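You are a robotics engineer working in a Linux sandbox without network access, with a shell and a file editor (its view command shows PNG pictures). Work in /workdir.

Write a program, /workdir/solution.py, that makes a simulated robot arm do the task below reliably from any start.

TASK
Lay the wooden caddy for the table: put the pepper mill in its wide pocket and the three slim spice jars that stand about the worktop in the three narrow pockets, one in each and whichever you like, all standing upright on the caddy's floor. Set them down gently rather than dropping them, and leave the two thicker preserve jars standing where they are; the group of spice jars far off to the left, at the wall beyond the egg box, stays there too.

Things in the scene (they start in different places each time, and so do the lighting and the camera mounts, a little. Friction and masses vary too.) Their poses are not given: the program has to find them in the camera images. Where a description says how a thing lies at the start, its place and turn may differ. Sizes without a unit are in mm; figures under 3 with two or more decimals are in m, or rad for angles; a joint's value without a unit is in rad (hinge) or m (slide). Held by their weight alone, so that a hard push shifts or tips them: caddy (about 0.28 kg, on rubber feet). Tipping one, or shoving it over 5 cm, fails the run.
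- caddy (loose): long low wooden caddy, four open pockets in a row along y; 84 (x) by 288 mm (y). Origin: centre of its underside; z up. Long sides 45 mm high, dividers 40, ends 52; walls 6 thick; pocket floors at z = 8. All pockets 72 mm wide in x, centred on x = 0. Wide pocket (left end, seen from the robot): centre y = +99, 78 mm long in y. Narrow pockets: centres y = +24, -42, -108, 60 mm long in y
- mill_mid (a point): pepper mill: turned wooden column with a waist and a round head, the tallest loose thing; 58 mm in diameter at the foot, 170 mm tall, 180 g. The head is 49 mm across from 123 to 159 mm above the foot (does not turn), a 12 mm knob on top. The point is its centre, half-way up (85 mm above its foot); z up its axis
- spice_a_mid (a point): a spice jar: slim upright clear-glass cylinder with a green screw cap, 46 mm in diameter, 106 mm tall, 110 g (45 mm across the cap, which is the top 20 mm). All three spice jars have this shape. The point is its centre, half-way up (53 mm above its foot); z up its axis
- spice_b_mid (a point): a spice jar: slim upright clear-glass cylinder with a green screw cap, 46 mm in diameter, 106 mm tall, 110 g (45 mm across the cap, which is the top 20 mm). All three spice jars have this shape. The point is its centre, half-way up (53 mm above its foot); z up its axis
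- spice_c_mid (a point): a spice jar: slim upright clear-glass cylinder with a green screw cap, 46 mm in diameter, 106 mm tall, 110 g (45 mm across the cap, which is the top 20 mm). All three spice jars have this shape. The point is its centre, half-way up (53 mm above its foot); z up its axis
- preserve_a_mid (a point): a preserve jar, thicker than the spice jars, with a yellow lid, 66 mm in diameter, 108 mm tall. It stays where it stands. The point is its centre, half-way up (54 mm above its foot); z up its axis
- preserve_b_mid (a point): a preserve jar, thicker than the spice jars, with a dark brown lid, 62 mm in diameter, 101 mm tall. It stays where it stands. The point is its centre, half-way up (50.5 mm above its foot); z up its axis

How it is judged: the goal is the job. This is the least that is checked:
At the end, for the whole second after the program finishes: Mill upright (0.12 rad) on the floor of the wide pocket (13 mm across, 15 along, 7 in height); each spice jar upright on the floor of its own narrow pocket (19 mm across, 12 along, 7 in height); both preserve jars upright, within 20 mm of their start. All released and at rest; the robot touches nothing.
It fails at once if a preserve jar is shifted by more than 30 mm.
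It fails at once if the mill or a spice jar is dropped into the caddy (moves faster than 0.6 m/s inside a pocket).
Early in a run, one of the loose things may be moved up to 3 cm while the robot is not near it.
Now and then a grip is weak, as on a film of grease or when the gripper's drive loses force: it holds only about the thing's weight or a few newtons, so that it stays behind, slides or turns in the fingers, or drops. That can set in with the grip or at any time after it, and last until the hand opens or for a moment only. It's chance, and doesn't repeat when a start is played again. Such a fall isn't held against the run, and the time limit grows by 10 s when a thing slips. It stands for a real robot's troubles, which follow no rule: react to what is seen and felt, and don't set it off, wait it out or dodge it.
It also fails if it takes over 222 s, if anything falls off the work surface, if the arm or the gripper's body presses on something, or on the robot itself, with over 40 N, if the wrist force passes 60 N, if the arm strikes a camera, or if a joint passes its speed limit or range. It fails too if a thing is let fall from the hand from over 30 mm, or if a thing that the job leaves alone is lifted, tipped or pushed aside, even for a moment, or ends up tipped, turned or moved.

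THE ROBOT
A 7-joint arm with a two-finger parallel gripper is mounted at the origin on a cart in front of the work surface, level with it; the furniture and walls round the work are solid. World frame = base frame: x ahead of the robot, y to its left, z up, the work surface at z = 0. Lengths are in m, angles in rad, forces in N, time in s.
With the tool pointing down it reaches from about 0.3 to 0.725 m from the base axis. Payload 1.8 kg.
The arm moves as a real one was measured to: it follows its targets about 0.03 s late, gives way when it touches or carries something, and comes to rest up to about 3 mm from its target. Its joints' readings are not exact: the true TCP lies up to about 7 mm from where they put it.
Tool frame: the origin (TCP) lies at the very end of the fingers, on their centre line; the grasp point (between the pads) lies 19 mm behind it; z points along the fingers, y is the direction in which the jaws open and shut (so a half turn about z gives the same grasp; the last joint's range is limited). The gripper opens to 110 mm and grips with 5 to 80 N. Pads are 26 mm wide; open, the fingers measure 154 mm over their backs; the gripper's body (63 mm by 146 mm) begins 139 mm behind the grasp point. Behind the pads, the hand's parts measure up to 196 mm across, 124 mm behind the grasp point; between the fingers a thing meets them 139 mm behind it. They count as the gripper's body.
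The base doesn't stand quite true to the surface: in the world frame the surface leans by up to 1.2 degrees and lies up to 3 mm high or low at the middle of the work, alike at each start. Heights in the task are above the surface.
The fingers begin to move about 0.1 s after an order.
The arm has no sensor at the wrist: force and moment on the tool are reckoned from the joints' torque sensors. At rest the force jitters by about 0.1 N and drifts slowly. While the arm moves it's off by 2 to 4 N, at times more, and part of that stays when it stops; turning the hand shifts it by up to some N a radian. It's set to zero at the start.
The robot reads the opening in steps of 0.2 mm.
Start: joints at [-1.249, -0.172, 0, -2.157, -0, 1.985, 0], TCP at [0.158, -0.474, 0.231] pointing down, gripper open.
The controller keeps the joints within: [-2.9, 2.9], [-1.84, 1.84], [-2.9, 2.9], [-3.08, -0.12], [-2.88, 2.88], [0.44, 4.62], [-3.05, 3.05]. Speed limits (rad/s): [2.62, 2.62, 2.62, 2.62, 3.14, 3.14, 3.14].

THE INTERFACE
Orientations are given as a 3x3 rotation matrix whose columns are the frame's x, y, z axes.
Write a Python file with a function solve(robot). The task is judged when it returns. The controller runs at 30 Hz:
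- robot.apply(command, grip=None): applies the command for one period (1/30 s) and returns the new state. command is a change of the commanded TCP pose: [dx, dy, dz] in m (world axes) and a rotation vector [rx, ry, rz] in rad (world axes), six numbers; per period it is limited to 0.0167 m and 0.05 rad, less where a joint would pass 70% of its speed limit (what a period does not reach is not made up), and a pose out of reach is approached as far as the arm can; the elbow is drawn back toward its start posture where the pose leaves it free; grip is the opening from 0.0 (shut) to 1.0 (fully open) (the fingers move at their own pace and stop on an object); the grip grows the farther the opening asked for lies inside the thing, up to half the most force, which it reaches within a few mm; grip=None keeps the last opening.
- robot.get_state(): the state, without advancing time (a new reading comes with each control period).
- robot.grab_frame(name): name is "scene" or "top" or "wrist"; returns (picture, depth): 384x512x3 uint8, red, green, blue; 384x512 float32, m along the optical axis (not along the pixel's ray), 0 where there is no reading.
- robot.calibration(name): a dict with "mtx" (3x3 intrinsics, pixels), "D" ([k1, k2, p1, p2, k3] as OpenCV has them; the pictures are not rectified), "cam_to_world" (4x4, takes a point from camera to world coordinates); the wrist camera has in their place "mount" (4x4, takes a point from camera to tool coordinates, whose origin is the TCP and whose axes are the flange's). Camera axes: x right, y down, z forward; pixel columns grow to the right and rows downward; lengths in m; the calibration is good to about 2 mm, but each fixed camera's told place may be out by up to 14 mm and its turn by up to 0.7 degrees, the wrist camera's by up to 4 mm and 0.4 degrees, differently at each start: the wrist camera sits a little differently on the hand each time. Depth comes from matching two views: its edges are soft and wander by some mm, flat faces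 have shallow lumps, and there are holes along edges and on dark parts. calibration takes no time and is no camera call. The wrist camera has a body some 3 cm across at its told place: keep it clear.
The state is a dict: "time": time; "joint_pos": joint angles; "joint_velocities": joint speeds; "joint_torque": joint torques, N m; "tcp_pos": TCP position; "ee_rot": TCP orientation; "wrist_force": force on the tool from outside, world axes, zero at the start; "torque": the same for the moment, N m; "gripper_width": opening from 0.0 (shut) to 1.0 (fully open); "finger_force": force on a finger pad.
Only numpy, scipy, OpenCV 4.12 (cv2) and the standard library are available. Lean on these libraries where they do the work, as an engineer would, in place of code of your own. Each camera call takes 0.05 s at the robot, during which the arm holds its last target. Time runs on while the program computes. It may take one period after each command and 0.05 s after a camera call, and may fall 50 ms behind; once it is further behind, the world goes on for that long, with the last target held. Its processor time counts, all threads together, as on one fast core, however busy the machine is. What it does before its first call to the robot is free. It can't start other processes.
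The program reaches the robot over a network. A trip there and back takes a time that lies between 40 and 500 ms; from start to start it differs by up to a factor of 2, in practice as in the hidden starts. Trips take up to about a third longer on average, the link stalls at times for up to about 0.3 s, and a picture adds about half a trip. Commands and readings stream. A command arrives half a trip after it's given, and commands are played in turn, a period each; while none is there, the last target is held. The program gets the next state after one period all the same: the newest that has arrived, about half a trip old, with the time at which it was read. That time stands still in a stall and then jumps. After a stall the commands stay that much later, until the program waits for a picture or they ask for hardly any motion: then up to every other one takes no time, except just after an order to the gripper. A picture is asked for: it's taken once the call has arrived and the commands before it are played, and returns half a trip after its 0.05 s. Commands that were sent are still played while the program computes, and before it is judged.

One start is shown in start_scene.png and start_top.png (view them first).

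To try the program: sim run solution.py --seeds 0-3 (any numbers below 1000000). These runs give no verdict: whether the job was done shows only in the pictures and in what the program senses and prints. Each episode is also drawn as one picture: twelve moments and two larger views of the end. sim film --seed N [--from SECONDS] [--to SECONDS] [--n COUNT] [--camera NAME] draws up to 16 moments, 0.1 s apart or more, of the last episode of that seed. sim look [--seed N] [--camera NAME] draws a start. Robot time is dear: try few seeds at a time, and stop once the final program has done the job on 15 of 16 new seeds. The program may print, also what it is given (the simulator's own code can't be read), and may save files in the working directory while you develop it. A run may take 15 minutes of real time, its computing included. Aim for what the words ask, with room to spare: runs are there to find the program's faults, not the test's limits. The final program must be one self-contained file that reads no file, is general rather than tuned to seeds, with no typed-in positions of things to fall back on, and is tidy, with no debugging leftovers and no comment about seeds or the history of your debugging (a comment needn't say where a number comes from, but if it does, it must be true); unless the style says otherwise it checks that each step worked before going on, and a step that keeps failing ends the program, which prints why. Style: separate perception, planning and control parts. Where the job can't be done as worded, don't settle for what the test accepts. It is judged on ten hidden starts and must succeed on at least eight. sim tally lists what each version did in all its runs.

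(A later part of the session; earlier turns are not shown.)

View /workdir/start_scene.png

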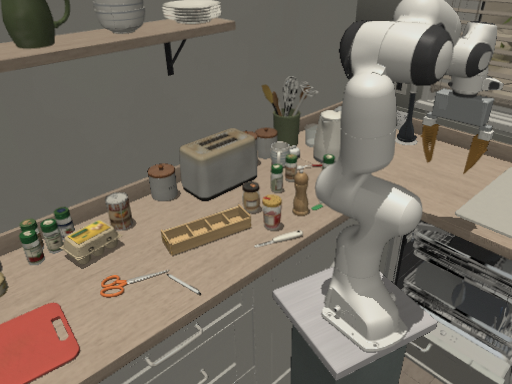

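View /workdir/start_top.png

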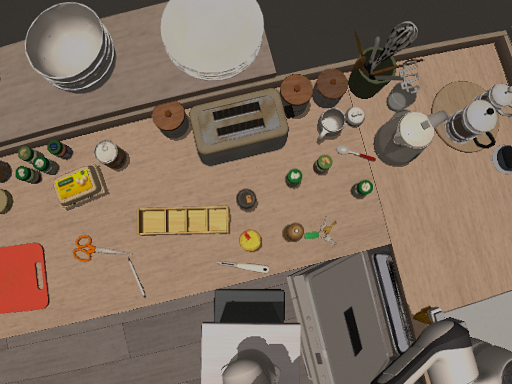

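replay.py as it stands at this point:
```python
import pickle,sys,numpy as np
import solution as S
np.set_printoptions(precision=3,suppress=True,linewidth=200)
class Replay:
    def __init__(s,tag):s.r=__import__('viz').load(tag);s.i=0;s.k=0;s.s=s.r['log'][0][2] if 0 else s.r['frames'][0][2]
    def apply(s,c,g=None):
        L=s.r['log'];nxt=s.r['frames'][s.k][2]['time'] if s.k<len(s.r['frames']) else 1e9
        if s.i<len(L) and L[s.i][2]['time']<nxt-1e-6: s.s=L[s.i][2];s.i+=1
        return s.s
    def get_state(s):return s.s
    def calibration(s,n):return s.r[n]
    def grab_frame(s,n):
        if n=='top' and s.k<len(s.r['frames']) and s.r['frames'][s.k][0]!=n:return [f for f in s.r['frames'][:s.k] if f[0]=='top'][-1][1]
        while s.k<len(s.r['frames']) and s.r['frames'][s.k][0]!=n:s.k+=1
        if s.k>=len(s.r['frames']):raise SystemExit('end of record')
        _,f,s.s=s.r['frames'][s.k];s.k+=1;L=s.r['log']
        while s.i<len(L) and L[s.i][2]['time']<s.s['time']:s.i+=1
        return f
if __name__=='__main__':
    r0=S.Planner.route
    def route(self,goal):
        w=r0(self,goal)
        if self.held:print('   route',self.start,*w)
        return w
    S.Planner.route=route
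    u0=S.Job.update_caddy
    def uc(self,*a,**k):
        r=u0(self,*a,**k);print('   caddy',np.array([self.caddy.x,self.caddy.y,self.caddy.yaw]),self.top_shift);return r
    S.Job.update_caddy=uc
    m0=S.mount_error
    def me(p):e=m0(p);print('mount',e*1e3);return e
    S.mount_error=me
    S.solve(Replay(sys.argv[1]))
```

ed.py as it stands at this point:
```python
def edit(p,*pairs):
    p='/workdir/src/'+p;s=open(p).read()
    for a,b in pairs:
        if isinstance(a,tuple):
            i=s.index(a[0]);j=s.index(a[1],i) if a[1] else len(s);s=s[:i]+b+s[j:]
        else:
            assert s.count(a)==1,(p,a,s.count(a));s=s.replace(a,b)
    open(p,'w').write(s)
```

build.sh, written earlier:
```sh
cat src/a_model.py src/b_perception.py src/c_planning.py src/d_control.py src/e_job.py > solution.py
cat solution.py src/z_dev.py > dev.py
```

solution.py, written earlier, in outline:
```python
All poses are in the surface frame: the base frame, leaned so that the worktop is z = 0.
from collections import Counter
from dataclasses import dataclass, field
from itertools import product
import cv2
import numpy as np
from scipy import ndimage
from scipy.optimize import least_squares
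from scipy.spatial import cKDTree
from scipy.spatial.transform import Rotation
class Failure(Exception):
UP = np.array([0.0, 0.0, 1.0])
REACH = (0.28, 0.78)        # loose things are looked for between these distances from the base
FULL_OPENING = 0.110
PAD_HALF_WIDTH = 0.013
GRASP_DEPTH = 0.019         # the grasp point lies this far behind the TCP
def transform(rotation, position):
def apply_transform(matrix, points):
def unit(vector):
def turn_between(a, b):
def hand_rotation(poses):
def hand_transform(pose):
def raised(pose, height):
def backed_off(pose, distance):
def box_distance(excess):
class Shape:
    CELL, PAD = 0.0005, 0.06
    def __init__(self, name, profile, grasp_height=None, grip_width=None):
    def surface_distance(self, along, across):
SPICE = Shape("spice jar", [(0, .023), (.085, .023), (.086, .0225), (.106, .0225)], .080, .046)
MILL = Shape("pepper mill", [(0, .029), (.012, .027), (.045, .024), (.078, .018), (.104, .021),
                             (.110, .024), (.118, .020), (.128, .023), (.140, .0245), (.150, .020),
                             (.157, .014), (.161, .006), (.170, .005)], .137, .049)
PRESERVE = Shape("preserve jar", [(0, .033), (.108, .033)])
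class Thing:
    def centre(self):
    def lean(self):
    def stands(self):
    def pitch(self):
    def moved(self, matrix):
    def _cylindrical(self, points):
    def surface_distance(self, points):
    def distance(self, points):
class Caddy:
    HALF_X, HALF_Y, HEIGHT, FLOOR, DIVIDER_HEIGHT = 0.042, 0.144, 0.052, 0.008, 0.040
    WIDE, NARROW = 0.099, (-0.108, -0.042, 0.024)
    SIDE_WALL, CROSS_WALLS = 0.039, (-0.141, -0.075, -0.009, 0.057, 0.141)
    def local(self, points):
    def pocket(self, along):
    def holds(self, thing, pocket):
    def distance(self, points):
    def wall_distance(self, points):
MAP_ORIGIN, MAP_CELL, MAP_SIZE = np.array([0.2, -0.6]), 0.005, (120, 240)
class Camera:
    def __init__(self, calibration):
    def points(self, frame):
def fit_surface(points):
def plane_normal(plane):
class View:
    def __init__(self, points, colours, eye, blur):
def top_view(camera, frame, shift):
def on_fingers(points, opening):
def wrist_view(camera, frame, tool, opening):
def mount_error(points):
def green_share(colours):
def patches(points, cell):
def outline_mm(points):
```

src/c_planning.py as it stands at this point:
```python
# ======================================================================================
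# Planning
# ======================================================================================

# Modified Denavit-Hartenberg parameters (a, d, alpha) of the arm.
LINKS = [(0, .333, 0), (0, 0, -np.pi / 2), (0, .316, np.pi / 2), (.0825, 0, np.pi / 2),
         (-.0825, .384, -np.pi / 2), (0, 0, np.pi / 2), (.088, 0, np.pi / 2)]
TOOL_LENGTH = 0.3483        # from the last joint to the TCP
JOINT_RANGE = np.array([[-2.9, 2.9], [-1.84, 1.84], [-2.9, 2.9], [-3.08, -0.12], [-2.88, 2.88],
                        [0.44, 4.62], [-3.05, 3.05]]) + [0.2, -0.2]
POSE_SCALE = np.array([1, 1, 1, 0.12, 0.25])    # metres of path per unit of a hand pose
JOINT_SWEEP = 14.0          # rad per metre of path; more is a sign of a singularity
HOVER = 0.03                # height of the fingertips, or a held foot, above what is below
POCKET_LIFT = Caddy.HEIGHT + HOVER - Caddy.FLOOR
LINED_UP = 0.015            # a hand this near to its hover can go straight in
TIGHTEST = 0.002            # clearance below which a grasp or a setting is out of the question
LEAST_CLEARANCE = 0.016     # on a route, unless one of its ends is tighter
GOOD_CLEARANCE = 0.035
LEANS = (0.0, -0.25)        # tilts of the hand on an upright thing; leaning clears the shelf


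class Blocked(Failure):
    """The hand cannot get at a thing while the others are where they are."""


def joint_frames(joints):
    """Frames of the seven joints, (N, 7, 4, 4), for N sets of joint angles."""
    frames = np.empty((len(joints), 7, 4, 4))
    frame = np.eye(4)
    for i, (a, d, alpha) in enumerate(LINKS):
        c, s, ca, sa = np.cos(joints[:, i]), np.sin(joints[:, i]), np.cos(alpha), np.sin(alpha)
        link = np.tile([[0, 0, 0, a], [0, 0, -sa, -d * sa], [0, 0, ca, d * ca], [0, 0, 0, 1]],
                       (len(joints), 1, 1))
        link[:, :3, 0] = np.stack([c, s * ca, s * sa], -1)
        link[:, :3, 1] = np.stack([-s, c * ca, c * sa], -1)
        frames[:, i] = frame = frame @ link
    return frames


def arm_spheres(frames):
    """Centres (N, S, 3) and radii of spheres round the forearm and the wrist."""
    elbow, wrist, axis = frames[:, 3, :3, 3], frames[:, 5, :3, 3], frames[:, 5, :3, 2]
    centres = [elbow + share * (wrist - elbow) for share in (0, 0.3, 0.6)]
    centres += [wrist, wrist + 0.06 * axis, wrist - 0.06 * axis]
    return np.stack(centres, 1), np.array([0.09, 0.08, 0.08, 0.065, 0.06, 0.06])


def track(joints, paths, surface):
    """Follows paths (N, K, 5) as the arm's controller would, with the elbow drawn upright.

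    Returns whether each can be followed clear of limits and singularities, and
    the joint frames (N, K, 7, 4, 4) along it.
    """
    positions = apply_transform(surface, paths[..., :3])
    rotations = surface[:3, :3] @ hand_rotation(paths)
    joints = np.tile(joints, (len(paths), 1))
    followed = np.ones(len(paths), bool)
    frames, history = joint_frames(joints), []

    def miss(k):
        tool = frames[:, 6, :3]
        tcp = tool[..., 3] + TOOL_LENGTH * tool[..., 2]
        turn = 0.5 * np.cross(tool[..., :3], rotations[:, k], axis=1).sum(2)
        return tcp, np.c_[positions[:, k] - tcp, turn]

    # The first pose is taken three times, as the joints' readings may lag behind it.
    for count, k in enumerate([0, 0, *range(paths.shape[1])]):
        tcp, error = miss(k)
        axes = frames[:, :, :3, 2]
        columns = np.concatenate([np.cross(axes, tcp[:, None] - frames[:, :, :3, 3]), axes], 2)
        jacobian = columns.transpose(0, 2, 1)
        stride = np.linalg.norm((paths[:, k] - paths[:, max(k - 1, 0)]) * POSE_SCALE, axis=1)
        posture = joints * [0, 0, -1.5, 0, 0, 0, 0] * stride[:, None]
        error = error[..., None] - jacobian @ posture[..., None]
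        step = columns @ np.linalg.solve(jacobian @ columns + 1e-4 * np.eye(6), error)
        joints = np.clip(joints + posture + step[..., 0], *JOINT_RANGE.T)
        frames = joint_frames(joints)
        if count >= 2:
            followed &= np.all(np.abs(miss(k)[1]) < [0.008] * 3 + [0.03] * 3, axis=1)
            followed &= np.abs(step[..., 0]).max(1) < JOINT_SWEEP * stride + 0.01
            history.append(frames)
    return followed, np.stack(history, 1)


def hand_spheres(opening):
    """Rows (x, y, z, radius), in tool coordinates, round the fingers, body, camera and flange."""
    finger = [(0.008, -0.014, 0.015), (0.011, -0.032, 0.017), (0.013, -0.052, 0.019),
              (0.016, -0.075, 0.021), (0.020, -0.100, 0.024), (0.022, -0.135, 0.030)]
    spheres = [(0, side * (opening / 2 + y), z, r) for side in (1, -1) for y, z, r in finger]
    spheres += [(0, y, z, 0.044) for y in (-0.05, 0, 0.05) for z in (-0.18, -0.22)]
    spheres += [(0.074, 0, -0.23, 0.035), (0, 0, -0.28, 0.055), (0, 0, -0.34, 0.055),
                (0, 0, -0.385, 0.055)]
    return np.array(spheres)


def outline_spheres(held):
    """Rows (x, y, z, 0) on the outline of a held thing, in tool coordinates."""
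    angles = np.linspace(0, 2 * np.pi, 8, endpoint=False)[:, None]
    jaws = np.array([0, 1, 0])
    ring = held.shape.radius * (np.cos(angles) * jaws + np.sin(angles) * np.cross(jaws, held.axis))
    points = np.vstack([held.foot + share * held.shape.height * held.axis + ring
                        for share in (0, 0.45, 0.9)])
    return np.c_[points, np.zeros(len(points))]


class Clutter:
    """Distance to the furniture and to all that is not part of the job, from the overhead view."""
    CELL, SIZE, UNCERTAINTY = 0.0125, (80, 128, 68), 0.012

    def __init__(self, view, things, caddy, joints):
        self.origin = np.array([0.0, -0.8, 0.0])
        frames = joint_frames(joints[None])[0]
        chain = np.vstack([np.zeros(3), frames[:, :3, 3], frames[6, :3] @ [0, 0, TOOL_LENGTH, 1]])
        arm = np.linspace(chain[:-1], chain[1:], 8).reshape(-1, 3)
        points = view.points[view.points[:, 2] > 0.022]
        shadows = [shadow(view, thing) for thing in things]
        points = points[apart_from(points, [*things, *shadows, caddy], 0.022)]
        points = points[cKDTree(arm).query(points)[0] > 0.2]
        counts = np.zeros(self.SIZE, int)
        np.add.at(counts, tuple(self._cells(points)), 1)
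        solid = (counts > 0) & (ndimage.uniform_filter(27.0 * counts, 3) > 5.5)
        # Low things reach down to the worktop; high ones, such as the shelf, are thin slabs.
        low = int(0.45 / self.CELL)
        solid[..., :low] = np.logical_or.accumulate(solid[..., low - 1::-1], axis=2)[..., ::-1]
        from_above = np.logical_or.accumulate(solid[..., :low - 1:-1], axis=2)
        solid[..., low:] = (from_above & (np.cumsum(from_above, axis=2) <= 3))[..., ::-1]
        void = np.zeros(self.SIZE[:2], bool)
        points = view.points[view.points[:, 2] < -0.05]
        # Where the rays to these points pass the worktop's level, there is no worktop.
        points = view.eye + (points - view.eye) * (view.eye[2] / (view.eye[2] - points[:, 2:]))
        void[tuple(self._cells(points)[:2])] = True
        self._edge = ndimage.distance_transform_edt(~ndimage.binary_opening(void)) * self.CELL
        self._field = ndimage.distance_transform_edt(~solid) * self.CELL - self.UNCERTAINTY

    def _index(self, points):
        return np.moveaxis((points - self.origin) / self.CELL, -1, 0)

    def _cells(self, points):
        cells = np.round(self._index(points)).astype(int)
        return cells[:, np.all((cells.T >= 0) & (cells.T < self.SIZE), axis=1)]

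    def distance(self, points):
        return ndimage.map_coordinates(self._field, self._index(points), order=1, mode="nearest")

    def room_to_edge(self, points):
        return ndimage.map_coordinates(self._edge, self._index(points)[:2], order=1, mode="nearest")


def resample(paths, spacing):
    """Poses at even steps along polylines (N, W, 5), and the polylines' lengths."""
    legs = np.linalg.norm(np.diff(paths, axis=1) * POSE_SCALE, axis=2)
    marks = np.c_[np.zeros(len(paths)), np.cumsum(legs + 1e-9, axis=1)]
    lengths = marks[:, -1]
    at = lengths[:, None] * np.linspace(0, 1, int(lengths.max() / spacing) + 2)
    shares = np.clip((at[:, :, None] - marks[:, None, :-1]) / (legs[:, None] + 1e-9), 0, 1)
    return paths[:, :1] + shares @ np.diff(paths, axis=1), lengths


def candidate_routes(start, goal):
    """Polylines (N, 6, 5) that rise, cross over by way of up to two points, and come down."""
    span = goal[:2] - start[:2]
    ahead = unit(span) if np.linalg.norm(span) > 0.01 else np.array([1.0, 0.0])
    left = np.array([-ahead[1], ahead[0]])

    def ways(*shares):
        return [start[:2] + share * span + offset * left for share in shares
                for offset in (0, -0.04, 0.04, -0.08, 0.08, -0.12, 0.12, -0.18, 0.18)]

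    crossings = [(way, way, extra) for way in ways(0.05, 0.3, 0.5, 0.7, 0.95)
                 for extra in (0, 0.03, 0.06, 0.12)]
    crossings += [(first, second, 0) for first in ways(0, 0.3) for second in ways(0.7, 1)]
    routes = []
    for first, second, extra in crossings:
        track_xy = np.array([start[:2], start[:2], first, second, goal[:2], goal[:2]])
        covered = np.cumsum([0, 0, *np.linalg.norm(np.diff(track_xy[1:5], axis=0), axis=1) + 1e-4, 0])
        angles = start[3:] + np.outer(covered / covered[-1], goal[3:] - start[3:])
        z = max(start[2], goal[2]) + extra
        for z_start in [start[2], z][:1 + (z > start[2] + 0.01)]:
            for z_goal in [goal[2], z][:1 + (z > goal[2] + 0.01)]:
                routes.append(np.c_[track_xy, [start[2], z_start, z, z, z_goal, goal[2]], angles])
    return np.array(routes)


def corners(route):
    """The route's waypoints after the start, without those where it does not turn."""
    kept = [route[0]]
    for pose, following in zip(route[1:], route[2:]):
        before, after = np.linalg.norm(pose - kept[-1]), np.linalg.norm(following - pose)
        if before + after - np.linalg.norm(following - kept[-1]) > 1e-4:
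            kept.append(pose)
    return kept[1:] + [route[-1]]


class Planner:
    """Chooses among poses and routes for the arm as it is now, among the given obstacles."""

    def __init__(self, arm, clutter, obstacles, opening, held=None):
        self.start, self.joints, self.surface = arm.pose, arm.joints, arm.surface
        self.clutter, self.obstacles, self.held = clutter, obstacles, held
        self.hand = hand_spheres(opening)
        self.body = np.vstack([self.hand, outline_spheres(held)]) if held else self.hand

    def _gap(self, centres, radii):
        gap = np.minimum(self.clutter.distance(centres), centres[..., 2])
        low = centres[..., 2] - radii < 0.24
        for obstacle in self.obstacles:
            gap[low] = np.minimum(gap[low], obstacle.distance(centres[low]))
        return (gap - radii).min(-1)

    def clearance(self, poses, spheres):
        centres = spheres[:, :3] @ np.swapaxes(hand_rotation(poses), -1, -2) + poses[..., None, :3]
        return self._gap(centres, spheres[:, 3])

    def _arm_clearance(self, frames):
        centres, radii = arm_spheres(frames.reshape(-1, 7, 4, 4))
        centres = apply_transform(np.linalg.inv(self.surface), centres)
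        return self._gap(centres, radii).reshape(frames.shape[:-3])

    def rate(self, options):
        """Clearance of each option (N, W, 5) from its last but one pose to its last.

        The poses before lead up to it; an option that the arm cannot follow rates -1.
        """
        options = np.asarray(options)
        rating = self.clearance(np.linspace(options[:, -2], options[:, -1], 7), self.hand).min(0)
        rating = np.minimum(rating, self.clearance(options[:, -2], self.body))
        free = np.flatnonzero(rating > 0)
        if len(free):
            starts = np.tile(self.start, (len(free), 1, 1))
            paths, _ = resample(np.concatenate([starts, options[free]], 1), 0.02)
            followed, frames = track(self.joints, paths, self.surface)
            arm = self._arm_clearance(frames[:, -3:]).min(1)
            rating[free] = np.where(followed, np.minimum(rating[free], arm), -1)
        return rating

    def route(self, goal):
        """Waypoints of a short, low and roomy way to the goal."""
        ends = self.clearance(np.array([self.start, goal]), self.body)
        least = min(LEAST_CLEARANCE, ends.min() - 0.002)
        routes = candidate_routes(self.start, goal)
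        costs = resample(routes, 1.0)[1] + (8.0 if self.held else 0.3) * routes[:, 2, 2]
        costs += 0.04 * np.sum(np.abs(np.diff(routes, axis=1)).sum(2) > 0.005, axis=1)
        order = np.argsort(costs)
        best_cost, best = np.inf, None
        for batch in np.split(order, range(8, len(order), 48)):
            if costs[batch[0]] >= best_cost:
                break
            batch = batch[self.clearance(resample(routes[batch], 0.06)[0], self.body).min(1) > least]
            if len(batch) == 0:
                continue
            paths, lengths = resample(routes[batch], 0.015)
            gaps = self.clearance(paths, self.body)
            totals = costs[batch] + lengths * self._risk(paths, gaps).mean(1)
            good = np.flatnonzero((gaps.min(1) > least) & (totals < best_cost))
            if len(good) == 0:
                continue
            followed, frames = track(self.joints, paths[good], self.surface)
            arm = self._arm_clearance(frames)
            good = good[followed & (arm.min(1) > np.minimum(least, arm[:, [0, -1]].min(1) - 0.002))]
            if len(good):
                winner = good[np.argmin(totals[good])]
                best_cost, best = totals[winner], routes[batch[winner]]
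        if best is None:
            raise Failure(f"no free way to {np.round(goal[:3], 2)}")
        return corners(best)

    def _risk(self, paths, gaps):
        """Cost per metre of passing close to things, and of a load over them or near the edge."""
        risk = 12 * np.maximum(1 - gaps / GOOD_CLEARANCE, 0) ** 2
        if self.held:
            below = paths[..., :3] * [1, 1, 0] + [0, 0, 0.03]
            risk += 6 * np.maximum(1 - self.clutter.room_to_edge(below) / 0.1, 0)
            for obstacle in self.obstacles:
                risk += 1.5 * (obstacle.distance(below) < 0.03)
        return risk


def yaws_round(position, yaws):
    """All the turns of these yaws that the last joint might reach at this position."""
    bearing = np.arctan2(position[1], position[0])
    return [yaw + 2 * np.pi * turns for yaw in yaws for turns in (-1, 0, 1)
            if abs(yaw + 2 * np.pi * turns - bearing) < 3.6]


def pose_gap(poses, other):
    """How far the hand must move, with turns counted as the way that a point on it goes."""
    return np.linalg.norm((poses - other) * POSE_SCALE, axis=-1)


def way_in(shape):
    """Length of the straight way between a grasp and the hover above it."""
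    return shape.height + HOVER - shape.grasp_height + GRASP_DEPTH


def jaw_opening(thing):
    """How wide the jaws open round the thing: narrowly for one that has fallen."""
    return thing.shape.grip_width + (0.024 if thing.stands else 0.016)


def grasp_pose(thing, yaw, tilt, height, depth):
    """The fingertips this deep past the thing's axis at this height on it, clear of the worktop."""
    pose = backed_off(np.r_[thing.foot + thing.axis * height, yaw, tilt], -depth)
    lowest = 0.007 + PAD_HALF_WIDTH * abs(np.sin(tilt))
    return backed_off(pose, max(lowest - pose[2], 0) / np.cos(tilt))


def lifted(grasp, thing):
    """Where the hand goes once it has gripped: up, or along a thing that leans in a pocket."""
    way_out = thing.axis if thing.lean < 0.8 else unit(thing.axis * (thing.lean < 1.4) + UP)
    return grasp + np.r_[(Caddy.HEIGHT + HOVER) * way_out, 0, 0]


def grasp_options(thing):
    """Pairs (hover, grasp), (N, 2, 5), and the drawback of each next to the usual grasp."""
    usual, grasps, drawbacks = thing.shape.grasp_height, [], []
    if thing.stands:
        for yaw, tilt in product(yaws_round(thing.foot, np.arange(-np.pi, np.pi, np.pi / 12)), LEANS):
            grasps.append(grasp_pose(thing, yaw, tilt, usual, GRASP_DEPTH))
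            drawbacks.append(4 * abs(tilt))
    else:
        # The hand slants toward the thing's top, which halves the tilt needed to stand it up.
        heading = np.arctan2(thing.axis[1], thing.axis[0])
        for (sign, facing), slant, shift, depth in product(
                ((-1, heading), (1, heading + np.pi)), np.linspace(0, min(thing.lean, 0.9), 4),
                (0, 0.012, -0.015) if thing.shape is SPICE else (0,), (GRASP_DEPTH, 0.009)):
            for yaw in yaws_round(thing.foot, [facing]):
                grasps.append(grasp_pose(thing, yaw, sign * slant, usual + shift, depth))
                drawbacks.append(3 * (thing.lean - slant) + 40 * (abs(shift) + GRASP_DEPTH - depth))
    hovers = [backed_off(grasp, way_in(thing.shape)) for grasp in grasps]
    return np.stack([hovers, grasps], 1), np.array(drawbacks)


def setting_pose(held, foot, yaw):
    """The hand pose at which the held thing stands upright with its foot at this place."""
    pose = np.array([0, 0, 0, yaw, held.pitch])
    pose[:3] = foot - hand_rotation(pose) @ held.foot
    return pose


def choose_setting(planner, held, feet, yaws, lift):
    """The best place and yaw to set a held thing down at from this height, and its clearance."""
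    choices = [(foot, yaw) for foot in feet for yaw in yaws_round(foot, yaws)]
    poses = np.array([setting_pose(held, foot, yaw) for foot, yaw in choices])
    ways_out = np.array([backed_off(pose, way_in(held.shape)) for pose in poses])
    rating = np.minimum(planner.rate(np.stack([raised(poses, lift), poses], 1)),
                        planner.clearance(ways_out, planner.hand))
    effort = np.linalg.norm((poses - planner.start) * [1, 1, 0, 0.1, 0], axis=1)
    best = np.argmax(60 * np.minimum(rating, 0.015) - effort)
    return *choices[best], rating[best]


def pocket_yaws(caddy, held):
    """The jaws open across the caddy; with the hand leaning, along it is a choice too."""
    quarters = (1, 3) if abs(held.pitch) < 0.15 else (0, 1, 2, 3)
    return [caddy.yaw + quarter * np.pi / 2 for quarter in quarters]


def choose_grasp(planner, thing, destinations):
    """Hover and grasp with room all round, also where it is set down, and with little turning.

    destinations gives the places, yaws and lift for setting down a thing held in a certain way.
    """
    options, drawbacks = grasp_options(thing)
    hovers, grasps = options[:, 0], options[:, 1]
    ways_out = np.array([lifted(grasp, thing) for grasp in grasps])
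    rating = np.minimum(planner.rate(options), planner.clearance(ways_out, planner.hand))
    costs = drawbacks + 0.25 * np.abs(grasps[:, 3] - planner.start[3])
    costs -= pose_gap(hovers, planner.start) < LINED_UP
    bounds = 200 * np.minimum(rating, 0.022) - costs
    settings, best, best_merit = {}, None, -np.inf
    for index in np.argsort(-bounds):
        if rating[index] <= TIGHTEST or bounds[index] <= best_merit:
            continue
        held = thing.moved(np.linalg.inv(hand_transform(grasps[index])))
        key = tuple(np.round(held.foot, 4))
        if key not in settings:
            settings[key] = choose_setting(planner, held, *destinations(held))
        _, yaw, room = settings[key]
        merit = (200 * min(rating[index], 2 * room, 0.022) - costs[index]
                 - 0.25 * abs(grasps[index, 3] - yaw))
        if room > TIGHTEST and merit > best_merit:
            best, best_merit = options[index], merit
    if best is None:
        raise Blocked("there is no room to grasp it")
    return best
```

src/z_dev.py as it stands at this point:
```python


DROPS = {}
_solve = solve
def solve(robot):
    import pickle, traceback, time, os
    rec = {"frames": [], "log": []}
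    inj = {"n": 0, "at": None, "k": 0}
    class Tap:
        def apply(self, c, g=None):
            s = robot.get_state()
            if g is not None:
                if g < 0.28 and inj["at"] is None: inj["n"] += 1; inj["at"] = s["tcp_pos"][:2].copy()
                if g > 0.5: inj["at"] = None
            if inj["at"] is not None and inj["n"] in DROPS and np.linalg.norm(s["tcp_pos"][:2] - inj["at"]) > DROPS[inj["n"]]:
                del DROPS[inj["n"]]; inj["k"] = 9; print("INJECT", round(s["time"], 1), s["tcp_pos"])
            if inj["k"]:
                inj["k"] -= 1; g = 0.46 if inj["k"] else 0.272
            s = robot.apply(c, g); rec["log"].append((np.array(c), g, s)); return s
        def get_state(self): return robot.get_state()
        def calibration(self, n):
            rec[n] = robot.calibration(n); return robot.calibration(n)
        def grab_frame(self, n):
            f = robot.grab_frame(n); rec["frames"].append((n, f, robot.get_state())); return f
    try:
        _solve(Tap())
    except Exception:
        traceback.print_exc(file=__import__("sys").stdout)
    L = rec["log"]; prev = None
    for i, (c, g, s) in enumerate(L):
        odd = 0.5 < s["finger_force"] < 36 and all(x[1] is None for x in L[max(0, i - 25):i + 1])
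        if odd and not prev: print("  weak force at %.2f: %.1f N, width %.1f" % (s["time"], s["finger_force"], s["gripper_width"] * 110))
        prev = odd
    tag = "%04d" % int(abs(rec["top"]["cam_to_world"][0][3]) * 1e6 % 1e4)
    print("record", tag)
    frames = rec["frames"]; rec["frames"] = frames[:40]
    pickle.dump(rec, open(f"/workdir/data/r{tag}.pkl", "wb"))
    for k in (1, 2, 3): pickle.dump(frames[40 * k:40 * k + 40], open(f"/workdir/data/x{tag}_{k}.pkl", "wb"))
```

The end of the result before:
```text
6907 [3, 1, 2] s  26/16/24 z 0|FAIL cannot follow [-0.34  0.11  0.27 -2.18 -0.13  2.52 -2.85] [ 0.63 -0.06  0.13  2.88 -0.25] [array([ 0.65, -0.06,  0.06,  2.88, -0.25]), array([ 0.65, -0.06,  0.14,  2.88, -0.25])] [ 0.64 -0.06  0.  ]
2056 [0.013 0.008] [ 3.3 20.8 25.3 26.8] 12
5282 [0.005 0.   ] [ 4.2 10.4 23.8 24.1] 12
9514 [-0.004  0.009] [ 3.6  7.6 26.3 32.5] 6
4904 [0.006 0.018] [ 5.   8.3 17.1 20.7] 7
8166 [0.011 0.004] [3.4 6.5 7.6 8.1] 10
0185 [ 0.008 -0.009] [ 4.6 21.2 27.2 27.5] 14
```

```bash
cd /workdir; cat > t11.py <<'E'
from replay import *
from solution import *
import io,contextlib
for tag in sys.argv[1:]:
    rp=Replay(tag);j=Job(rp)
    with contextlib.redirect_stdout(io.StringIO()):j.survey()
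    tops=find_standing(top_view(j.top,rp.r['frames'][0][1],j.top_shift));H={id(t):[] for t in tops}
    for n,f,s in rp.r['frames'][1:]:
        j.arm.state=s
        try:v=wrist_view(j.wrist,f,j.arm.tool,j.arm.opening) if n=='wrist' else top_view(j.top,f,j.top_shift)
        except Failure:continue
        for t in find_standing(v):
            if (m:=nearest_match(t,tops)) and j.caddy.distance(t.foot)>0:H[id(m)].append('%s%.0f:%.0f'%(n[0],s['time'],np.linalg.norm(m.foot-t.foot)*1e3))
    print(tag)
    for t in tops:print('  ',t.shape.name[:5],*H[id(t)][:14])
E
OMP_NUM_THREADS=1 python3 t11.py 2056 5282 9514 4904 0185
```

```text
2056
   spice t23:2 t28:4 t38:0 w40:2
   prese t23:6 t28:2 t38:3 w40:3 t43:3 t54:2 t61:1 w72:4
   spice t6:24 t11:28 w15:23 w22:24 t23:24 w25:27
   spice w6:2 w8:1
   prese w6:2 w8:2 w11:3 t23:3 t28:2 t38:3 t43:3 t54:4 t61:2
   peppe t6:2 t11:4 t23:3 t28:1 t38:4 t43:3 t54:3 w57:11
5282
   prese t8:2 t14:2 t25:4 t43:2 t51:2 t66:2 t72:2
   prese w4:3 w5:4 w7:0 t25:3 t32:3 t43:4 t51:2 t66:4 t72:1 w75:2 w77:4 w79:4 w82:3 w85:4
   spice t8:1 t14:2 t25:3 t32:4 t43:4 w47:10
   spice w7:24 t8:25 w10:24
   spice t8:3 t14:2 t25:1 w28:5
   peppe w7:6 t14:3 t25:2 t32:0 t43:2 t51:3 t66:0 w68:11
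9514
   spice w4:29 w5:30 t8:30 t14:25 t25:30 w28:32
   prese w7:8 t8:0 t25:2 t31:1 t44:3 t51:2 t65:2 t73:3
   spice t8:2 t14:3 t25:4 t31:3 t44:3 w48:3
   spice w4:2 w5:3 t8:3 w11:2
   prese w4:3 w5:3 t8:2 w11:3 t14:1 t25:2 t31:4 t44:5 t51:3 t65:4 t73:3
   peppe t8:1 t25:4 t31:4 t44:4 t51:3 t65:3 w70:4
4904
   prese t8:1 t14:2 t24:2 t30:1 t45:0 t52:2 t67:2 t74:6
   spice t8:18 w11:21
   spice w4:4 w4:3 t8:2 t14:2 t24:5 t30:1 t45:1 w49:2
   prese w4:2 w4:3 t8:2 t14:4 t24:2 w27:5 t45:2 w49:6 w51:3 t67:3 t74:1
   spice t8:2 t14:2 t24:4 w27:3
   peppe t8:1 t14:3 t24:2 t30:3 t45:1 t52:4 t67:1 w70:9
0185
   spice t6:18 t12:16 t22:21 w24:27 w27:26 t38:18 w40:28
   spice t6:3 t12:1 t22:1 w24:12
   prese w6:4 t12:3 t22:1 t28:4 t38:1 t44:3 t54:1 t62:3 w67:3 w69:1 w73:2
   spice w6:3 w9:3
   prese w6:4 w9:5 w12:7 t22:2 t28:1 t38:0 t44:2 t54:1 t62:2
   peppe t6:2 t12:1 t22:6 t28:1 t38:4 t44:1 t54:3 w58:18
```

```bash
cd /workdir; python3 - <<'E'
from ed import edit
edit('c_planning.py',
("[0.44, 4.62], [-3.05, 3.05]]) + [0.2, -0.2]","[0.44, 4.62], [-3.05, 3.05]])"),
("    joints = np.tile(joints, (len(paths), 1))\n","""    # Keep well inside the limits, or at least go little nearer to them than the arm is now.
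    lowest = np.clip(joints - 0.08, JOINT_RANGE[:, 0] + 0.05, JOINT_RANGE[:, 0] + 0.22)
    highest = np.clip(joints + 0.08, JOINT_RANGE[:, 1] - 0.22, JOINT_RANGE[:, 1] - 0.05)
    joints = np.tile(joints, (len(paths), 1))
"""),
("*JOINT_RANGE.T)","lowest, highest)"),
("LEAST_CLEARANCE = 0.016     # on a route, unless one of its ends is tighter","ROUTE_CLEARANCES = (0.024, 0.012)   # tried in turn; near a tighter end of the route, less will do"),
(("    def route(self, goal):","    def _risk"),'''    def route(self, goal):
        """Waypoints of a short, low and roomy way to the goal."""
        routes = candidate_routes(self.start, goal)
        costs = resample(routes, 1.0)[1] + (8.0 if self.held else 0.3) * routes[:, 2, 2]
        costs += 0.04 * np.sum(np.abs(np.diff(routes, axis=1)).sum(2) > 0.005, axis=1)
        order = np.argsort(costs)
        for least in ROUTE_CLEARANCES:
            best_cost, best = np.inf, None
            for batch in np.split(order, range(8, len(order), 48)):
                if costs[batch[0]] >= best_cost:
                    break
                totals = costs[batch] + self._route_risks(routes[batch], least)
                if totals.min() < best_cost:
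                    best_cost, best = totals.min(), routes[batch[np.argmin(totals)]]
            if best is not None:
                return corners(best)
        raise Failure(f"no free way to {np.round(goal[:3], 2)}")

    def _route_risks(self, routes, least):
        """Extra cost of each route for its risks; infinite if it is too tight or cannot be followed."""
        def is_roomy(paths, gaps):
            needed = least
            for end in (0, -1):
                away = np.linalg.norm(paths[..., :2] - paths[:, [end], :2], axis=2)
                needed = np.minimum(needed, gaps[:, [end]] - 0.002 + 0.15 * np.maximum(away - 0.015, 0))
            return np.all(gaps > needed, axis=1)

        risks = np.full(len(routes), np.inf)
        alive = np.arange(len(routes))
        for spacing in (0.06, 0.015):
            paths, lengths = resample(routes[alive], spacing)
            gaps = self.clearance(paths, self.body)
            keep = is_roomy(paths, gaps)
            alive, paths, lengths, gaps = alive[keep], paths[keep], lengths[keep], gaps[keep]
            if len(alive) == 0:
                return risks
        followed, frames = track(self.joints, paths, self.surface)
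        keep = followed & is_roomy(paths, self._arm_clearance(frames))
        risks[alive[keep]] = (lengths * self._risk(paths, gaps).mean(1))[keep]
        return risks

'''))
E
sh build.sh; export OMP_NUM_THREADS=1; time python3 t6b.py;  python3 t8.py 0 | tail -1
```

```text
0067 [3, 1, 2] s  29/16/30 z 0|s  24/16/20 z 0|s  30/16/20 z 0|p  68/23/23 z 0
0152 [3, 1, 2] s  29/16/30 z 0|s  31/16/20 z 0|s  60/16/20 z 6|p  99/23/23 z 0
0671 [3, 1, 2] s  47/14/28 z 0|s  28/16/20 z 0|s  22/16/19 z 6|p  117/11/11 z 0
0799 [3, 1, 2] s  25/16/30 z 0|s  22/16/19 z 6|s  60/16/19 z 6|p  42/23/23 z 0
0949 [3, 1, 2] s  30/16/29 z 0|s  47/16/20 z 0|s  42/16/20 z 6|p  45/23/23 z 6
2444 [3, 1, 2] s  33/16/30 z 0|s  27/16/20 z 0|s  27/16/20 z 0|p  73/23/23 z 0
2449 [3, 1, 2] s  43/16/30 z 0|s  23/16/20 z 6|s  60/16/20 z 6|p  62/23/23 z 6
2769 [3, 1, 2] s  24/16/30 z 0|s  31/16/20 z 0|s  15/ 6/20 z 0|p  38/23/23 z 0
3297 [3, 1, 2] s  22/16/30 z 0|s  39/16/20 z 6|s  22/16/20 z 0|p  81/23/23 z 6
4706 [3, 1, 2] s  30/16/30 z 0|s  60/16/20 z 0|s  60/16/20 z 6|p  81/23/23 z 6
4943 [3, 1, 2] s  28/16/25 z 0|s  22/16/20 z 0|s  60/16/20 z 0|p  63/23/23 z 0
6108 [3, 1, 2] s  36/16/30 z 0|s  29/16/20 z 0|s  60/16/20 z 0|p  33/23/23 z 0
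6396 [3, 1, 2] s  24/16/30 z 0|s  25/16/20 z 0|s  40/16/20 z 0|p  40/23/23 z 0
6397 [3, 1, 2] s  24/16/30 z 0|s  25/16/20 z 0|s  60/16/20 z 0|p  45/23/23 z 0
6479 [3, 1, 2] s  60/16/30 z 0|s  23/16/19 z 0|s  31/16/20 z12|p  31/23/23 z 0
6733 [3, 1, 2] s  23/16/30 z 0|s  35/16/20 z 0|s  36/16/19 z 0|p  76/23/23 z 0
6825 [3, 1, 2] s  29/16/30 z 0|s  32/16/20 z 0|s  10/16/14 z 6|p  54/23/23 z 6
6907 [3, 1, 2] s  26/16/24 z 0|sL 21/10/20 z 0|s  60/16/20 z 0|p  36/23/23 z 0
7002 [3, 1, 2] s  25/16/30 z 0|s  24/16/20 z 6|s  25/16/20 z 6|p  110/23/23 z 6
7413 [3, 1, 2] s  32/16/30 z 0|s  60/16/20 z 0|s  14/16/20 z 6|pL 66/23/22 z 0
7809 [3, 1, 2] s  28/16/27 z 0|s  41/16/20 z 0|s  58/16/20 z 6|p  73/23/23 z 0
8445 [3, 1, 2] s  24/16/30 z 6|s  49/16/19 z 6|s  47/16/19 z 6|p  37/23/23 z 0
8537 [3, 1, 2] s  30/16/27 z 0|s  25/16/20 z 6|s  60/16/20 z 6|p  97/23/23 z 0
9009 [3, 1, 2] s  34/16/29 z 6|s  51/16/20 z 6|s  32/16/20 z 6|p  110/23/21 z 6
9135 [3, 1, 2] s  55/16/30 z 0|s  23/16/20 z 0|s  36/16/20 z 6|p  26/23/23 z 0
9529 [3, 1, 2] s  22/16/30 z 0|s  25/16/20 z 0|s  32/16/20 z 6|p  22/23/23 z 0
9717 [3, 1, 2] s  33/16/30 z 0|s  25/16/20 z 0|s  60/16/20 z 0|p  22/23/23 z 0
9767 [3, 1, 2] s  47/16/30 z 0|s  22/16/18 z 6|s  60/16/19 z 6|p  23/23/20 z 0
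9952 [3, 1, 2] sL 29/16/30 z 0|s  27/16/20 z 0|s  60/16/20 z 0|p  26/23/22 z 0
9969 [3, 1, 2] s  29/16/26 z 0|s  24/16/20 z 0|s  60/16/20 z 0|p  35/23/23 z 0
Counter({'ok': 33, 'there is no room': 19, 'cannot follow [-': 5, 'cannot follow [ ': 3})

real	1m12.686s
user	1m11.798s
sys	0m0.703s
```

```bash
cd /workdir; sed -e 's/^DROPS = {}/DROPS = {1: 0.08, 5: 0.05}/' -e 's/inj\["k"\] -= 1; g = 0.46 if inj\["k"\] else 0.272/inj["k"] = 0; g = (s["gripper_width"] * 110 + 1.2) \/ 110/' dev.py > inj.py; sim run inj.py --seeds 26
```

```bash
cd /workdir; cat src/e_job.py; awk 'length>100{print FILENAME": "FNR": "length}' src/[a-e]*.py
```

```text
seed 26: ran (97.85 s, 3.41 s of it while the program computed)
  peaks (forces smoothed over 0.04 s; joint_speed as a share of its limit): {'wrist_N': 5.28, 'joint_speed': 0.39}
  printed:
    INJECT 19.0 [0.43224663 0.06278347 0.1449137 ]
      26.6 s  spice jar placed, +1.2 mm across and +0.7 mm along from the pocket's centre
      46.0 s  spice jar placed, +0.8 mm across and +1.8 mm along from the pocket's centre
      67.3 s  spice jar placed, +0.9 mm across and +1.1 mm along from the pocket's centre
      92.1 s  pepper mill placed, +2.1 mm across and +1.9 mm along from the pocket's centre
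      96.2 s  the caddy is laid
      weak force at 20.76: 6.3 N, width 43.4
    record 6825
seed 26 drawn, picture: /workdir/pics/film_49_26.png
1 run
```

```text
# ======================================================================================
# The job
# ======================================================================================

ATTEMPTS = 6                # for each thing
STEEPEST_HOLD = 0.32        # a thing held more askew than this is stood up and gripped afresh
SURVEY_HEIGHT = 0.24
SURVEY_TILT = 0.2           # makes the wrist camera look about straight down
MATCH_RADIUS = 0.045        # a thing seen this near to where one is expected is that thing


def nearest_match(thing, seen):
    alike = [other for other in seen if other.shape is thing.shape]
    gaps = [np.linalg.norm(other.foot[:2] - thing.foot[:2]) for other in alike]
    return alike[np.argmin(gaps)] if gaps and min(gaps) < MATCH_RADIUS else None


class Job:
    """Keeps track of the scene and takes the things to the caddy one by one."""

    def __init__(self, robot):
        self.arm = Arm(robot)
        self.top, self.wrist = (Camera(robot.calibration(name)) for name in ("top", "wrist"))
        self.home = self.arm.pose       # out of the overhead camera's way
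        self.top_shift = np.zeros(2)
        self.bare = np.empty((0, 3))    # spots where the worktop was seen to be empty
        self.things, self.caddy, self.clutter = [], None, None
        self.placed = {}                # pocket's place along the caddy -> thing
        self.inspected = False          # whether the caddy was looked over since the last pick
        self.attempts = Counter()
        self.put_off = set()            # things that were blocked at their last turn
        self.held = None                # the thing in the hand, in tool coordinates
        self.held_fit = None            # how the camera last saw it, with the camera's bias

    def run(self):
        self.survey()
        while len(self.placed) < 4:
            self.put_away(self.next_thing())
            if len(self.placed) == 4 and not self.inspected:
                self.inspect()
        self.report("the caddy is laid")

    def report(self, message):
        print(f"{self.arm.state['time']:6.1f} s  {message}")

    # ---- looking ----------------------------------------------------------------------

    def others(self, thing):
        return [other for other in self.things if other is not thing]

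    def unexplained(self, view, thing):
        return unexplained(view, self.others(thing), self.caddy, self.clutter)

    def look(self, touching=False, settle=0.2):
        frame = self.arm.picture("wrist", settle)
        if not touching:
            self.arm.accept_position()
        return wrist_view(self.wrist, frame, self.arm.tool, self.arm.opening)

    def look_from_top(self):
        return top_view(self.top, self.arm.picture("top", settle=0), self.top_shift)

    def update_standing(self, view, things, tolerance=0.0):
        """Moves these things to where the view shows them; returns those that it shows."""
        seen, shown = find_standing(view), []
        for thing in things:
            match = nearest_match(thing, seen)
            if match and thing.stands:
                shown.append(thing)
                if np.linalg.norm(match.foot[:2] - thing.foot[:2]) > tolerance:
                    thing.foot = np.r_[match.foot[:2], thing.foot[2]]
        return shown

    def update_caddy(self, view, search):
        caddy, share = fit_caddy(wall_points(view, self.things), self.caddy, search, view.blur)
        if share < 0.7:
            raise Failure("the caddy is not seen where it should be")
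        self.caddy = caddy

    def refresh(self, view, without=None):
        """Follows the neighbours and the caddy if the view shows that they have been moved."""
        loose = [other for other in self.others(without) if other not in self.placed.values()]
        self.update_standing(view, loose, tolerance=view.blur / 3)
        caddy, share = fit_caddy(wall_points(view, self.things), self.caddy, 0.035, view.blur)
        shift = np.hypot(caddy.x - self.caddy.x, caddy.y - self.caddy.y)
        if share > 0.85 and shift > 0.008 + view.blur / 4:
            self.caddy = caddy

    def survey(self):
        """Finds everything from above, then ties that picture to what the wrist camera sees."""
        for _ in range(4):
            view = self.look_from_top()
            self.things = find_standing(view)
            shapes = [thing.shape for thing in self.things]
            if [shapes.count(shape) for shape in (SPICE, MILL, PRESERVE)] == [3, 1, 2]:
                break
        if shapes.count(SPICE) != 3 or shapes.count(MILL) != 1:
            raise Failure(f"expected three spice jars and a mill, saw {[s.name for s in shapes]}")
        self.caddy = find_caddy(view, self.things)
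        self.clutter = Clutter(view, self.things, self.caddy, self.arm.joints)

        feet = np.array([thing.foot[:2] for thing in self.things])
        crowding = np.minimum(np.linalg.norm(feet[:, None] - feet, axis=2), 0.2).sum(1)
        spots = [feet[np.argmin(crowding)], np.array([self.caddy.x, self.caddy.y])]
        shifts = []
        for number, index in enumerate(np.argsort([spot[1] for spot in spots])):
            self.go_to_view(spots[index], self.caddy.yaw if index == 1 else None)
            if number == 0:
                self.calibrate()
            view = self.look(settle=0.1)
            self.bare = np.vstack([bare_spots(view), self.bare])
            seen = find_standing(view)
            shifts += [match.foot[:2] - thing.foot[:2] for thing in self.things
                       if (match := nearest_match(thing, seen))]
            if index == 1:
                self.update_caddy(view, 0.055)
                shifts.append([self.caddy.x, self.caddy.y] - spots[1])
        self.top_shift = np.median(shifts, axis=0)
        self.clutter.origin[:2] += self.top_shift
        for thing in self.things:
            thing.foot[:2] += self.top_shift

    def calibrate(self):
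        """Corrects the wrist camera's mount on the fingers and leans the frame to the worktop."""
        frame = self.arm.picture("wrist")
        points, _ = self.wrist.points(frame)
        self.wrist.pose[:3, 3] -= mount_error(apply_transform(self.wrist.pose, points))
        plane = wrist_view(self.wrist, frame, self.arm.tool, self.arm.opening).plane
        self.arm.surface = transform(turn_between(UP, plane_normal(plane)), [0, 0, plane[2]])
        self.arm.accept_position()

    # ---- moving -----------------------------------------------------------------------

    def planner(self, opening, without=None):
        obstacles = [*self.others(without), self.caddy]
        return Planner(self.arm, self.clutter, obstacles, opening, self.held)

    def go_to_view(self, spot, yaw=None):
        """Puts the wrist camera well above the spot, with the hand on the robot's side of it."""
        yaw = np.arctan2(spot[1], spot[0]) if yaw is None else yaw
        ahead = np.array([np.cos(yaw), np.sin(yaw)])
        poses = np.array([[*(spot - back * ahead), SURVEY_HEIGHT, yaw, SURVEY_TILT]
                          for back in (0.03, 0.06, 0.09, 0.12, 0.16, 0.2)])
        planner = self.planner(FULL_OPENING)
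        rating = np.minimum(planner.rate(np.stack([poses, poses], 1)), GOOD_CLEARANCE)
        self.arm.set_opening(FULL_OPENING)
        self.arm.follow(planner.route(poses[np.argmax(rating)]), FAST)

    # ---- one thing --------------------------------------------------------------------

    def waiting(self):
        return [thing for thing in self.things
                if thing.shape is not PRESERVE and thing not in self.placed.values()]

    def next_thing(self):
        """The nearest thing with room for the fingers; the tall mill rather late."""
        self.refresh(self.look_from_top())

        def merit(thing):
            planner = self.planner(jaw_opening(thing), without=thing)
            room = planner.clearance(grasp_options(thing)[0][:, 1], planner.hand).max()
            return (50 * min(room, 0.018) - 0.5 * (thing.shape is MILL) - 5 * (thing in self.put_off)
                    - 0.5 * np.linalg.norm(thing.foot[:2] - self.arm.pose[:2]))

        return max(self.waiting(), key=merit)

    def free_pockets(self, thing):
        pockets = [Caddy.WIDE] if thing.shape is MILL else Caddy.NARROW
        return [pocket for pocket in pockets if pocket not in self.placed]

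    def put_away(self, thing):
        """Takes the thing to its pocket, from wherever a failed step may leave it."""
        while self.attempts[thing] < ATTEMPTS:
            self.attempts[thing] += 1
            try:
                if self.attempts[thing] > 1:
                    self.recover(thing)
                if not self.held:
                    if self.note_if_placed(thing):
                        return
                    self.pick(thing)
                if abs(self.held.pitch) > STEEPEST_HOLD or not self.arm.grips_firmly:
                    self.stand_on_worktop(thing)
                    self.pick(thing)
                self.insert(thing)
                if self.note_if_placed(thing):
                    return
                raise Failure("it does not stand in its pocket")
            except Failure as failure:
                self.report(f"{thing.shape.name}: {failure}")
                if isinstance(failure, Blocked) and set(self.waiting()) - self.put_off - {thing}:
                    self.put_off.add(thing)
                    return
        raise Failure(f"the {thing.shape.name} is not in the caddy after {ATTEMPTS} attempts")

    def inspect(self):
        """Looks over the full caddy and takes back on the list whatever is not in place."""
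        self.go_to_view(self.caddy.pocket(0.01)[:2], self.caddy.yaw)
        view = self.look()
        standing = self.update_standing(view, list(self.placed.values()))
        self.update_caddy(view, 0.02)
        self.inspected = True
        self.placed = {pocket: thing for pocket, thing in self.placed.items()
                       if thing in standing and self.caddy.holds(thing, pocket)}

    def note_if_placed(self, thing):
        for pocket in self.free_pockets(thing):
            if self.caddy.holds(thing, pocket):
                self.placed[pocket] = thing
                self.put_off.clear()
                x, y = self.caddy.local(thing.foot)
                self.report(f"{thing.shape.name} placed, {1000 * x:+.1f} mm across and "
                            f"{1000 * (y - pocket):+.1f} mm along from the pocket's centre")
                return True
        return False

    def locate(self, thing, view):
        """Updates the thing's pose from a view, whether it stands or not; False if not seen."""
        self.refresh(view, without=thing)
        others = self.others(thing)
        standing = [seen for seen in find_standing(view) if not nearest_match(seen, others)]
        found = (nearest_match(thing, standing)
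                 or find_loose(view, self.unexplained(view, thing), thing))
        if found is None:
            return False
        if found.lean < 0.2 and (match := nearest_match(found, standing)):
            floor = Caddy.FLOOR if self.caddy.distance(match.foot) < 0 else 0.0
            found = Thing(thing.shape, match.foot + floor * UP)
        thing.foot, thing.axis = found.foot, found.axis
        return True

    def worktop_places(self, thing):
        """Bare spots with room round them, nearest first, with the yaws and the lift for them."""
        radius = np.linalg.norm(self.bare, axis=1)
        room = thing.shape.radius + 0.03
        spots = self.bare[(radius > 0.38) & (radius < 0.7) & (self.clutter.distance(self.bare) > room)
                          & apart_from(self.bare, [*self.others(thing), self.caddy], room)]
        if len(spots) == 0:
            raise Failure("there is no bare spot to stand it on")
        spots = thinned(spots[np.argsort(np.linalg.norm(spots - thing.foot, axis=1))], 16)
        return spots, np.arange(-np.pi, np.pi, np.pi / 6), HOVER

    def pocket_places(self, thing, held):
        """The thing's pocket, with the yaws and the lift for it."""
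        floor = self.caddy.pocket(self.free_pockets(thing)[0])
        return [floor], pocket_yaws(self.caddy, held), POCKET_LIFT

    def line_up(self, thing):
        """Brings the open hand above the thing; returns the last view and the grasp to take."""
        def destinations(held):
            if abs(held.pitch) > STEEPEST_HOLD:
                return self.worktop_places(thing)
            return self.pocket_places(thing, held)

        view = None
        for _ in range(5):
            opening = jaw_opening(thing)
            hover, grasp = choose_grasp(self.planner(opening, without=thing), thing, destinations)
            if view and pose_gap(hover, self.arm.pose) < LINED_UP:
                return view, grasp
            route = self.planner(opening).route(hover)
            self.arm.set_opening(opening)
            self.arm.follow(route, FAST)
            view = self.look()
            if not self.locate(thing, view):
                raise Failure("it is not seen under the hand")
        raise Failure("the hand does not come to rest above it")

    def pick(self, thing):
        """Grips the thing, checks the grip, and lifts it above the caddy's rim."""
        view, grasp = self.line_up(thing)
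        self.inspected = False
        if thing.stands:
            self.bare = np.vstack([thing.foot, self.bare])
        target = thing.moved(view.unlevel)
        grasp[:3] = apply_transform(view.unlevel, grasp[:3])
        self.arm.move(backed_off(grasp, way_in(thing.shape) - 0.01), SLOW)
        self.arm.move(grasp, SLOW)
        self.arm.set_opening(GRIP_OPENING, time=0.35)
        view = self.look(touching=True, settle=0.35)
        if abs(self.arm.opening - thing.shape.grip_width) > 0.012:
            raise Slip("the fingers have not closed on it")
        if not self.arm.grips_firmly:
            raise Slip(f"the grip is weak ({self.arm.state['finger_force']:.0f} N)")
        held = target.moved(np.linalg.inv(self.arm.tool))
        # The pads centre the thing between them.
        held = Thing(thing.shape, held.foot * [1, 0, 1], unit(held.axis * [1, 0, 1]))
        self.held_fit = fit_held(view, self.unexplained(view, thing), self.arm.tool, held)
        if self.held_fit is None:
            raise Slip("it is not seen between the fingers")
        self.refresh(self.look_from_top(), without=thing)
        self.held = held
        self.arm.holding = self.arm.watch_grip = True
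        self.arm.move(lifted(self.arm.pose, thing), 0.15)

    def check_hold(self, thing, view):
        """Follows the thing's sliding and turning in the hand."""
        fit = fit_held(view, self.unexplained(view, thing), self.arm.tool, self.held_fit)
        if fit is None or self.arm.is_empty:
            raise Slip("it is not seen between the fingers")
        turn = Rotation.from_rotvec([0, self.held_fit.pitch - fit.pitch, 0]).as_matrix()
        held = self.held.moved(transform(turn, fit.foot - turn @ self.held_fit.foot))
        slip = np.linalg.norm(held.foot - self.held.foot)
        if slip > 0.002:
            self.report(f"{thing.shape.name} has moved {1000 * slip:.0f} mm in the hand")
            self.held, self.held_fit = held, fit
        seen = self.held.moved(np.linalg.inv(view.unlevel) @ self.arm.tool)
        thing.foot, thing.axis = seen.foot, seen.axis

    def carry(self, thing, feet, yaws, lift):
        """Takes the thing to the lift's height above one of these places; returns place and yaw."""
        planner = self.planner(jaw_opening(thing), without=thing)
        foot, yaw, room = choose_setting(planner, self.held, feet, yaws, lift)
        if room <= TIGHTEST:
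            raise Failure("there is no room to set it down")
        self.arm.follow(planner.route(raised(setting_pose(self.held, foot, yaw), lift)), CARRY)
        return foot, yaw

    def insert(self, thing):
        """Carries the thing to its pocket, lines it up by sight and sets it down there."""
        self.arm.watch_grip = True
        pocket = self.free_pockets(thing)[0]
        _, yaw = self.carry(thing, *self.pocket_places(thing, self.held))
        # From here on the pocket is the nearest place to put it, however the grip may be.
        self.arm.watch_grip = False
        for _ in range(4):
            view = self.look()
            self.check_hold(thing, view)
            self.update_caddy(view, 0.035)
            floor = apply_transform(view.unlevel, self.caddy.pocket(pocket))
            above = raised(setting_pose(self.held, floor, yaw), POCKET_LIFT)
            if np.linalg.norm((above - self.arm.pose) * [1, 1, 0.5, 0, 0.15]) < 0.008:
                break
            self.arm.move(above, SLOW)
        else:
            raise Failure("it does not line up with the pocket")

        # Stop just below the rim, where a miss would press only lightly.
        self.arm.move(raised(above, -0.015), SLOW)
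        self.arm.move(raised(above, Caddy.DIVIDER_HEIGHT - 0.004 - Caddy.HEIGHT - HOVER), SLOW)
        view = self.look(touching=True)
        if self.arm.force[2] - self.arm.rest_force[2] > 5.0:
            raise Bump("it has come down on the caddy's rim")
        self.arm.accept_position()
        self.check_hold(thing, view)
        self.set_down(thing, floor, yaw)

    def stand_on_worktop(self, thing):
        """Stands the held thing on a bare spot, to be gripped afresh."""
        self.arm.watch_grip = False
        spot, yaw = self.carry(thing, *self.worktop_places(thing))
        view = self.look()
        self.check_hold(thing, view)
        self.set_down(thing, apply_transform(view.unlevel, spot), yaw)

    def set_down(self, thing, floor, yaw):
        """Lowers the thing until the floor is felt, lets go, and looks at it from above."""
        self.arm.move(raised(setting_pose(self.held, floor, yaw), 0.004), 0.06)
        for press in (0.0025, 0.005, 0.008):
            self.arm.move(raised(setting_pose(self.held, floor, yaw), -press), CREEP)
            view = self.look(touching=True)
            felt = self.arm.force[2] - self.arm.rest_force[2] > 3.0
            self.check_hold(thing, view)
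            if felt:
                break
        if self.held.moved(self.arm.tool).foot[2] - floor[2] > 0.005:
            raise Bump("it has stopped above the floor")
        self.arm.move(raised(self.arm.pose, self.arm.tool[2, 3] - self.arm.pose[2]), CREEP, False)
        self.let_go(thing)
        if not self.locate(thing, self.look()):
            raise Failure("it is not seen where it was set down")

    def let_go(self, thing):
        """Opens the hand and draws it back clear of the thing."""
        self.arm.holding, self.held = False, None
        self.arm.set_opening(jaw_opening(thing), time=0.35)
        self.arm.dwell(0.25)
        if self.arm.pose[2] < Caddy.FLOOR + thing.shape.height + HOVER / 2:
            self.arm.move(backed_off(self.arm.pose, way_in(thing.shape)), 0.15, guarded=False)

    def recover(self, thing):
        """After a failed step: lifts the thing clear if it is still held, or else finds it again."""
        self.look(touching=True, settle=0.1)
        if self.held and not self.arm.is_empty:
            foot = self.held.moved(self.arm.tool).foot
            if self.arm.grips_firmly or self.caddy.distance(foot * [1, 1, 0]) < 0.03:
                rise = np.clip(Caddy.HEIGHT + HOVER - foot[2], 0, 0.1)
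                self.arm.move(raised(self.arm.pose, rise), SLOW, guarded=False)
            view = self.look()
            self.check_hold(thing, view)
            self.bare = np.vstack([bare_spots(view), self.bare])
            return
        if self.held:
            thing.foot, thing.axis = self.arm.pose[:3] * [1, 1, 0], UP.copy()
        self.let_go(thing)
        if self.locate(thing, self.look()) and thing.stands:
            return
        for _ in range(2):
            self.go_to_view(thing.centre[:2])
            view = self.look()
            self.bare = np.vstack([bare_spots(view), self.bare])
            if self.locate(thing, view):
                self.report(f"{thing.shape.name} found at {np.round(thing.centre, 3)}, "
                            f"leaning by {thing.lean:.2f} rad")
                return
            self.arm.follow(self.planner(FULL_OPENING).route(self.home), FAST)
            if not self.locate(thing, self.look_from_top()):
                break
        raise Failure("it is nowhere to be seen")


def solve(robot):
    job = Job(robot)
    try:
        job.run()
    except Failure as failure:
        job.report(f"stopped: {failure}")
src/b_perception.py: 138: 102
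src/c_planning.py: 178: 102
src/c_planning.py: 258: 104
src/c_planning.py: 263: 104
src/c_planning.py: 330: 102
src/e_job.py: 162: 101
src/e_job.py: 236: 102
src/e_job.py: 382: 101
```

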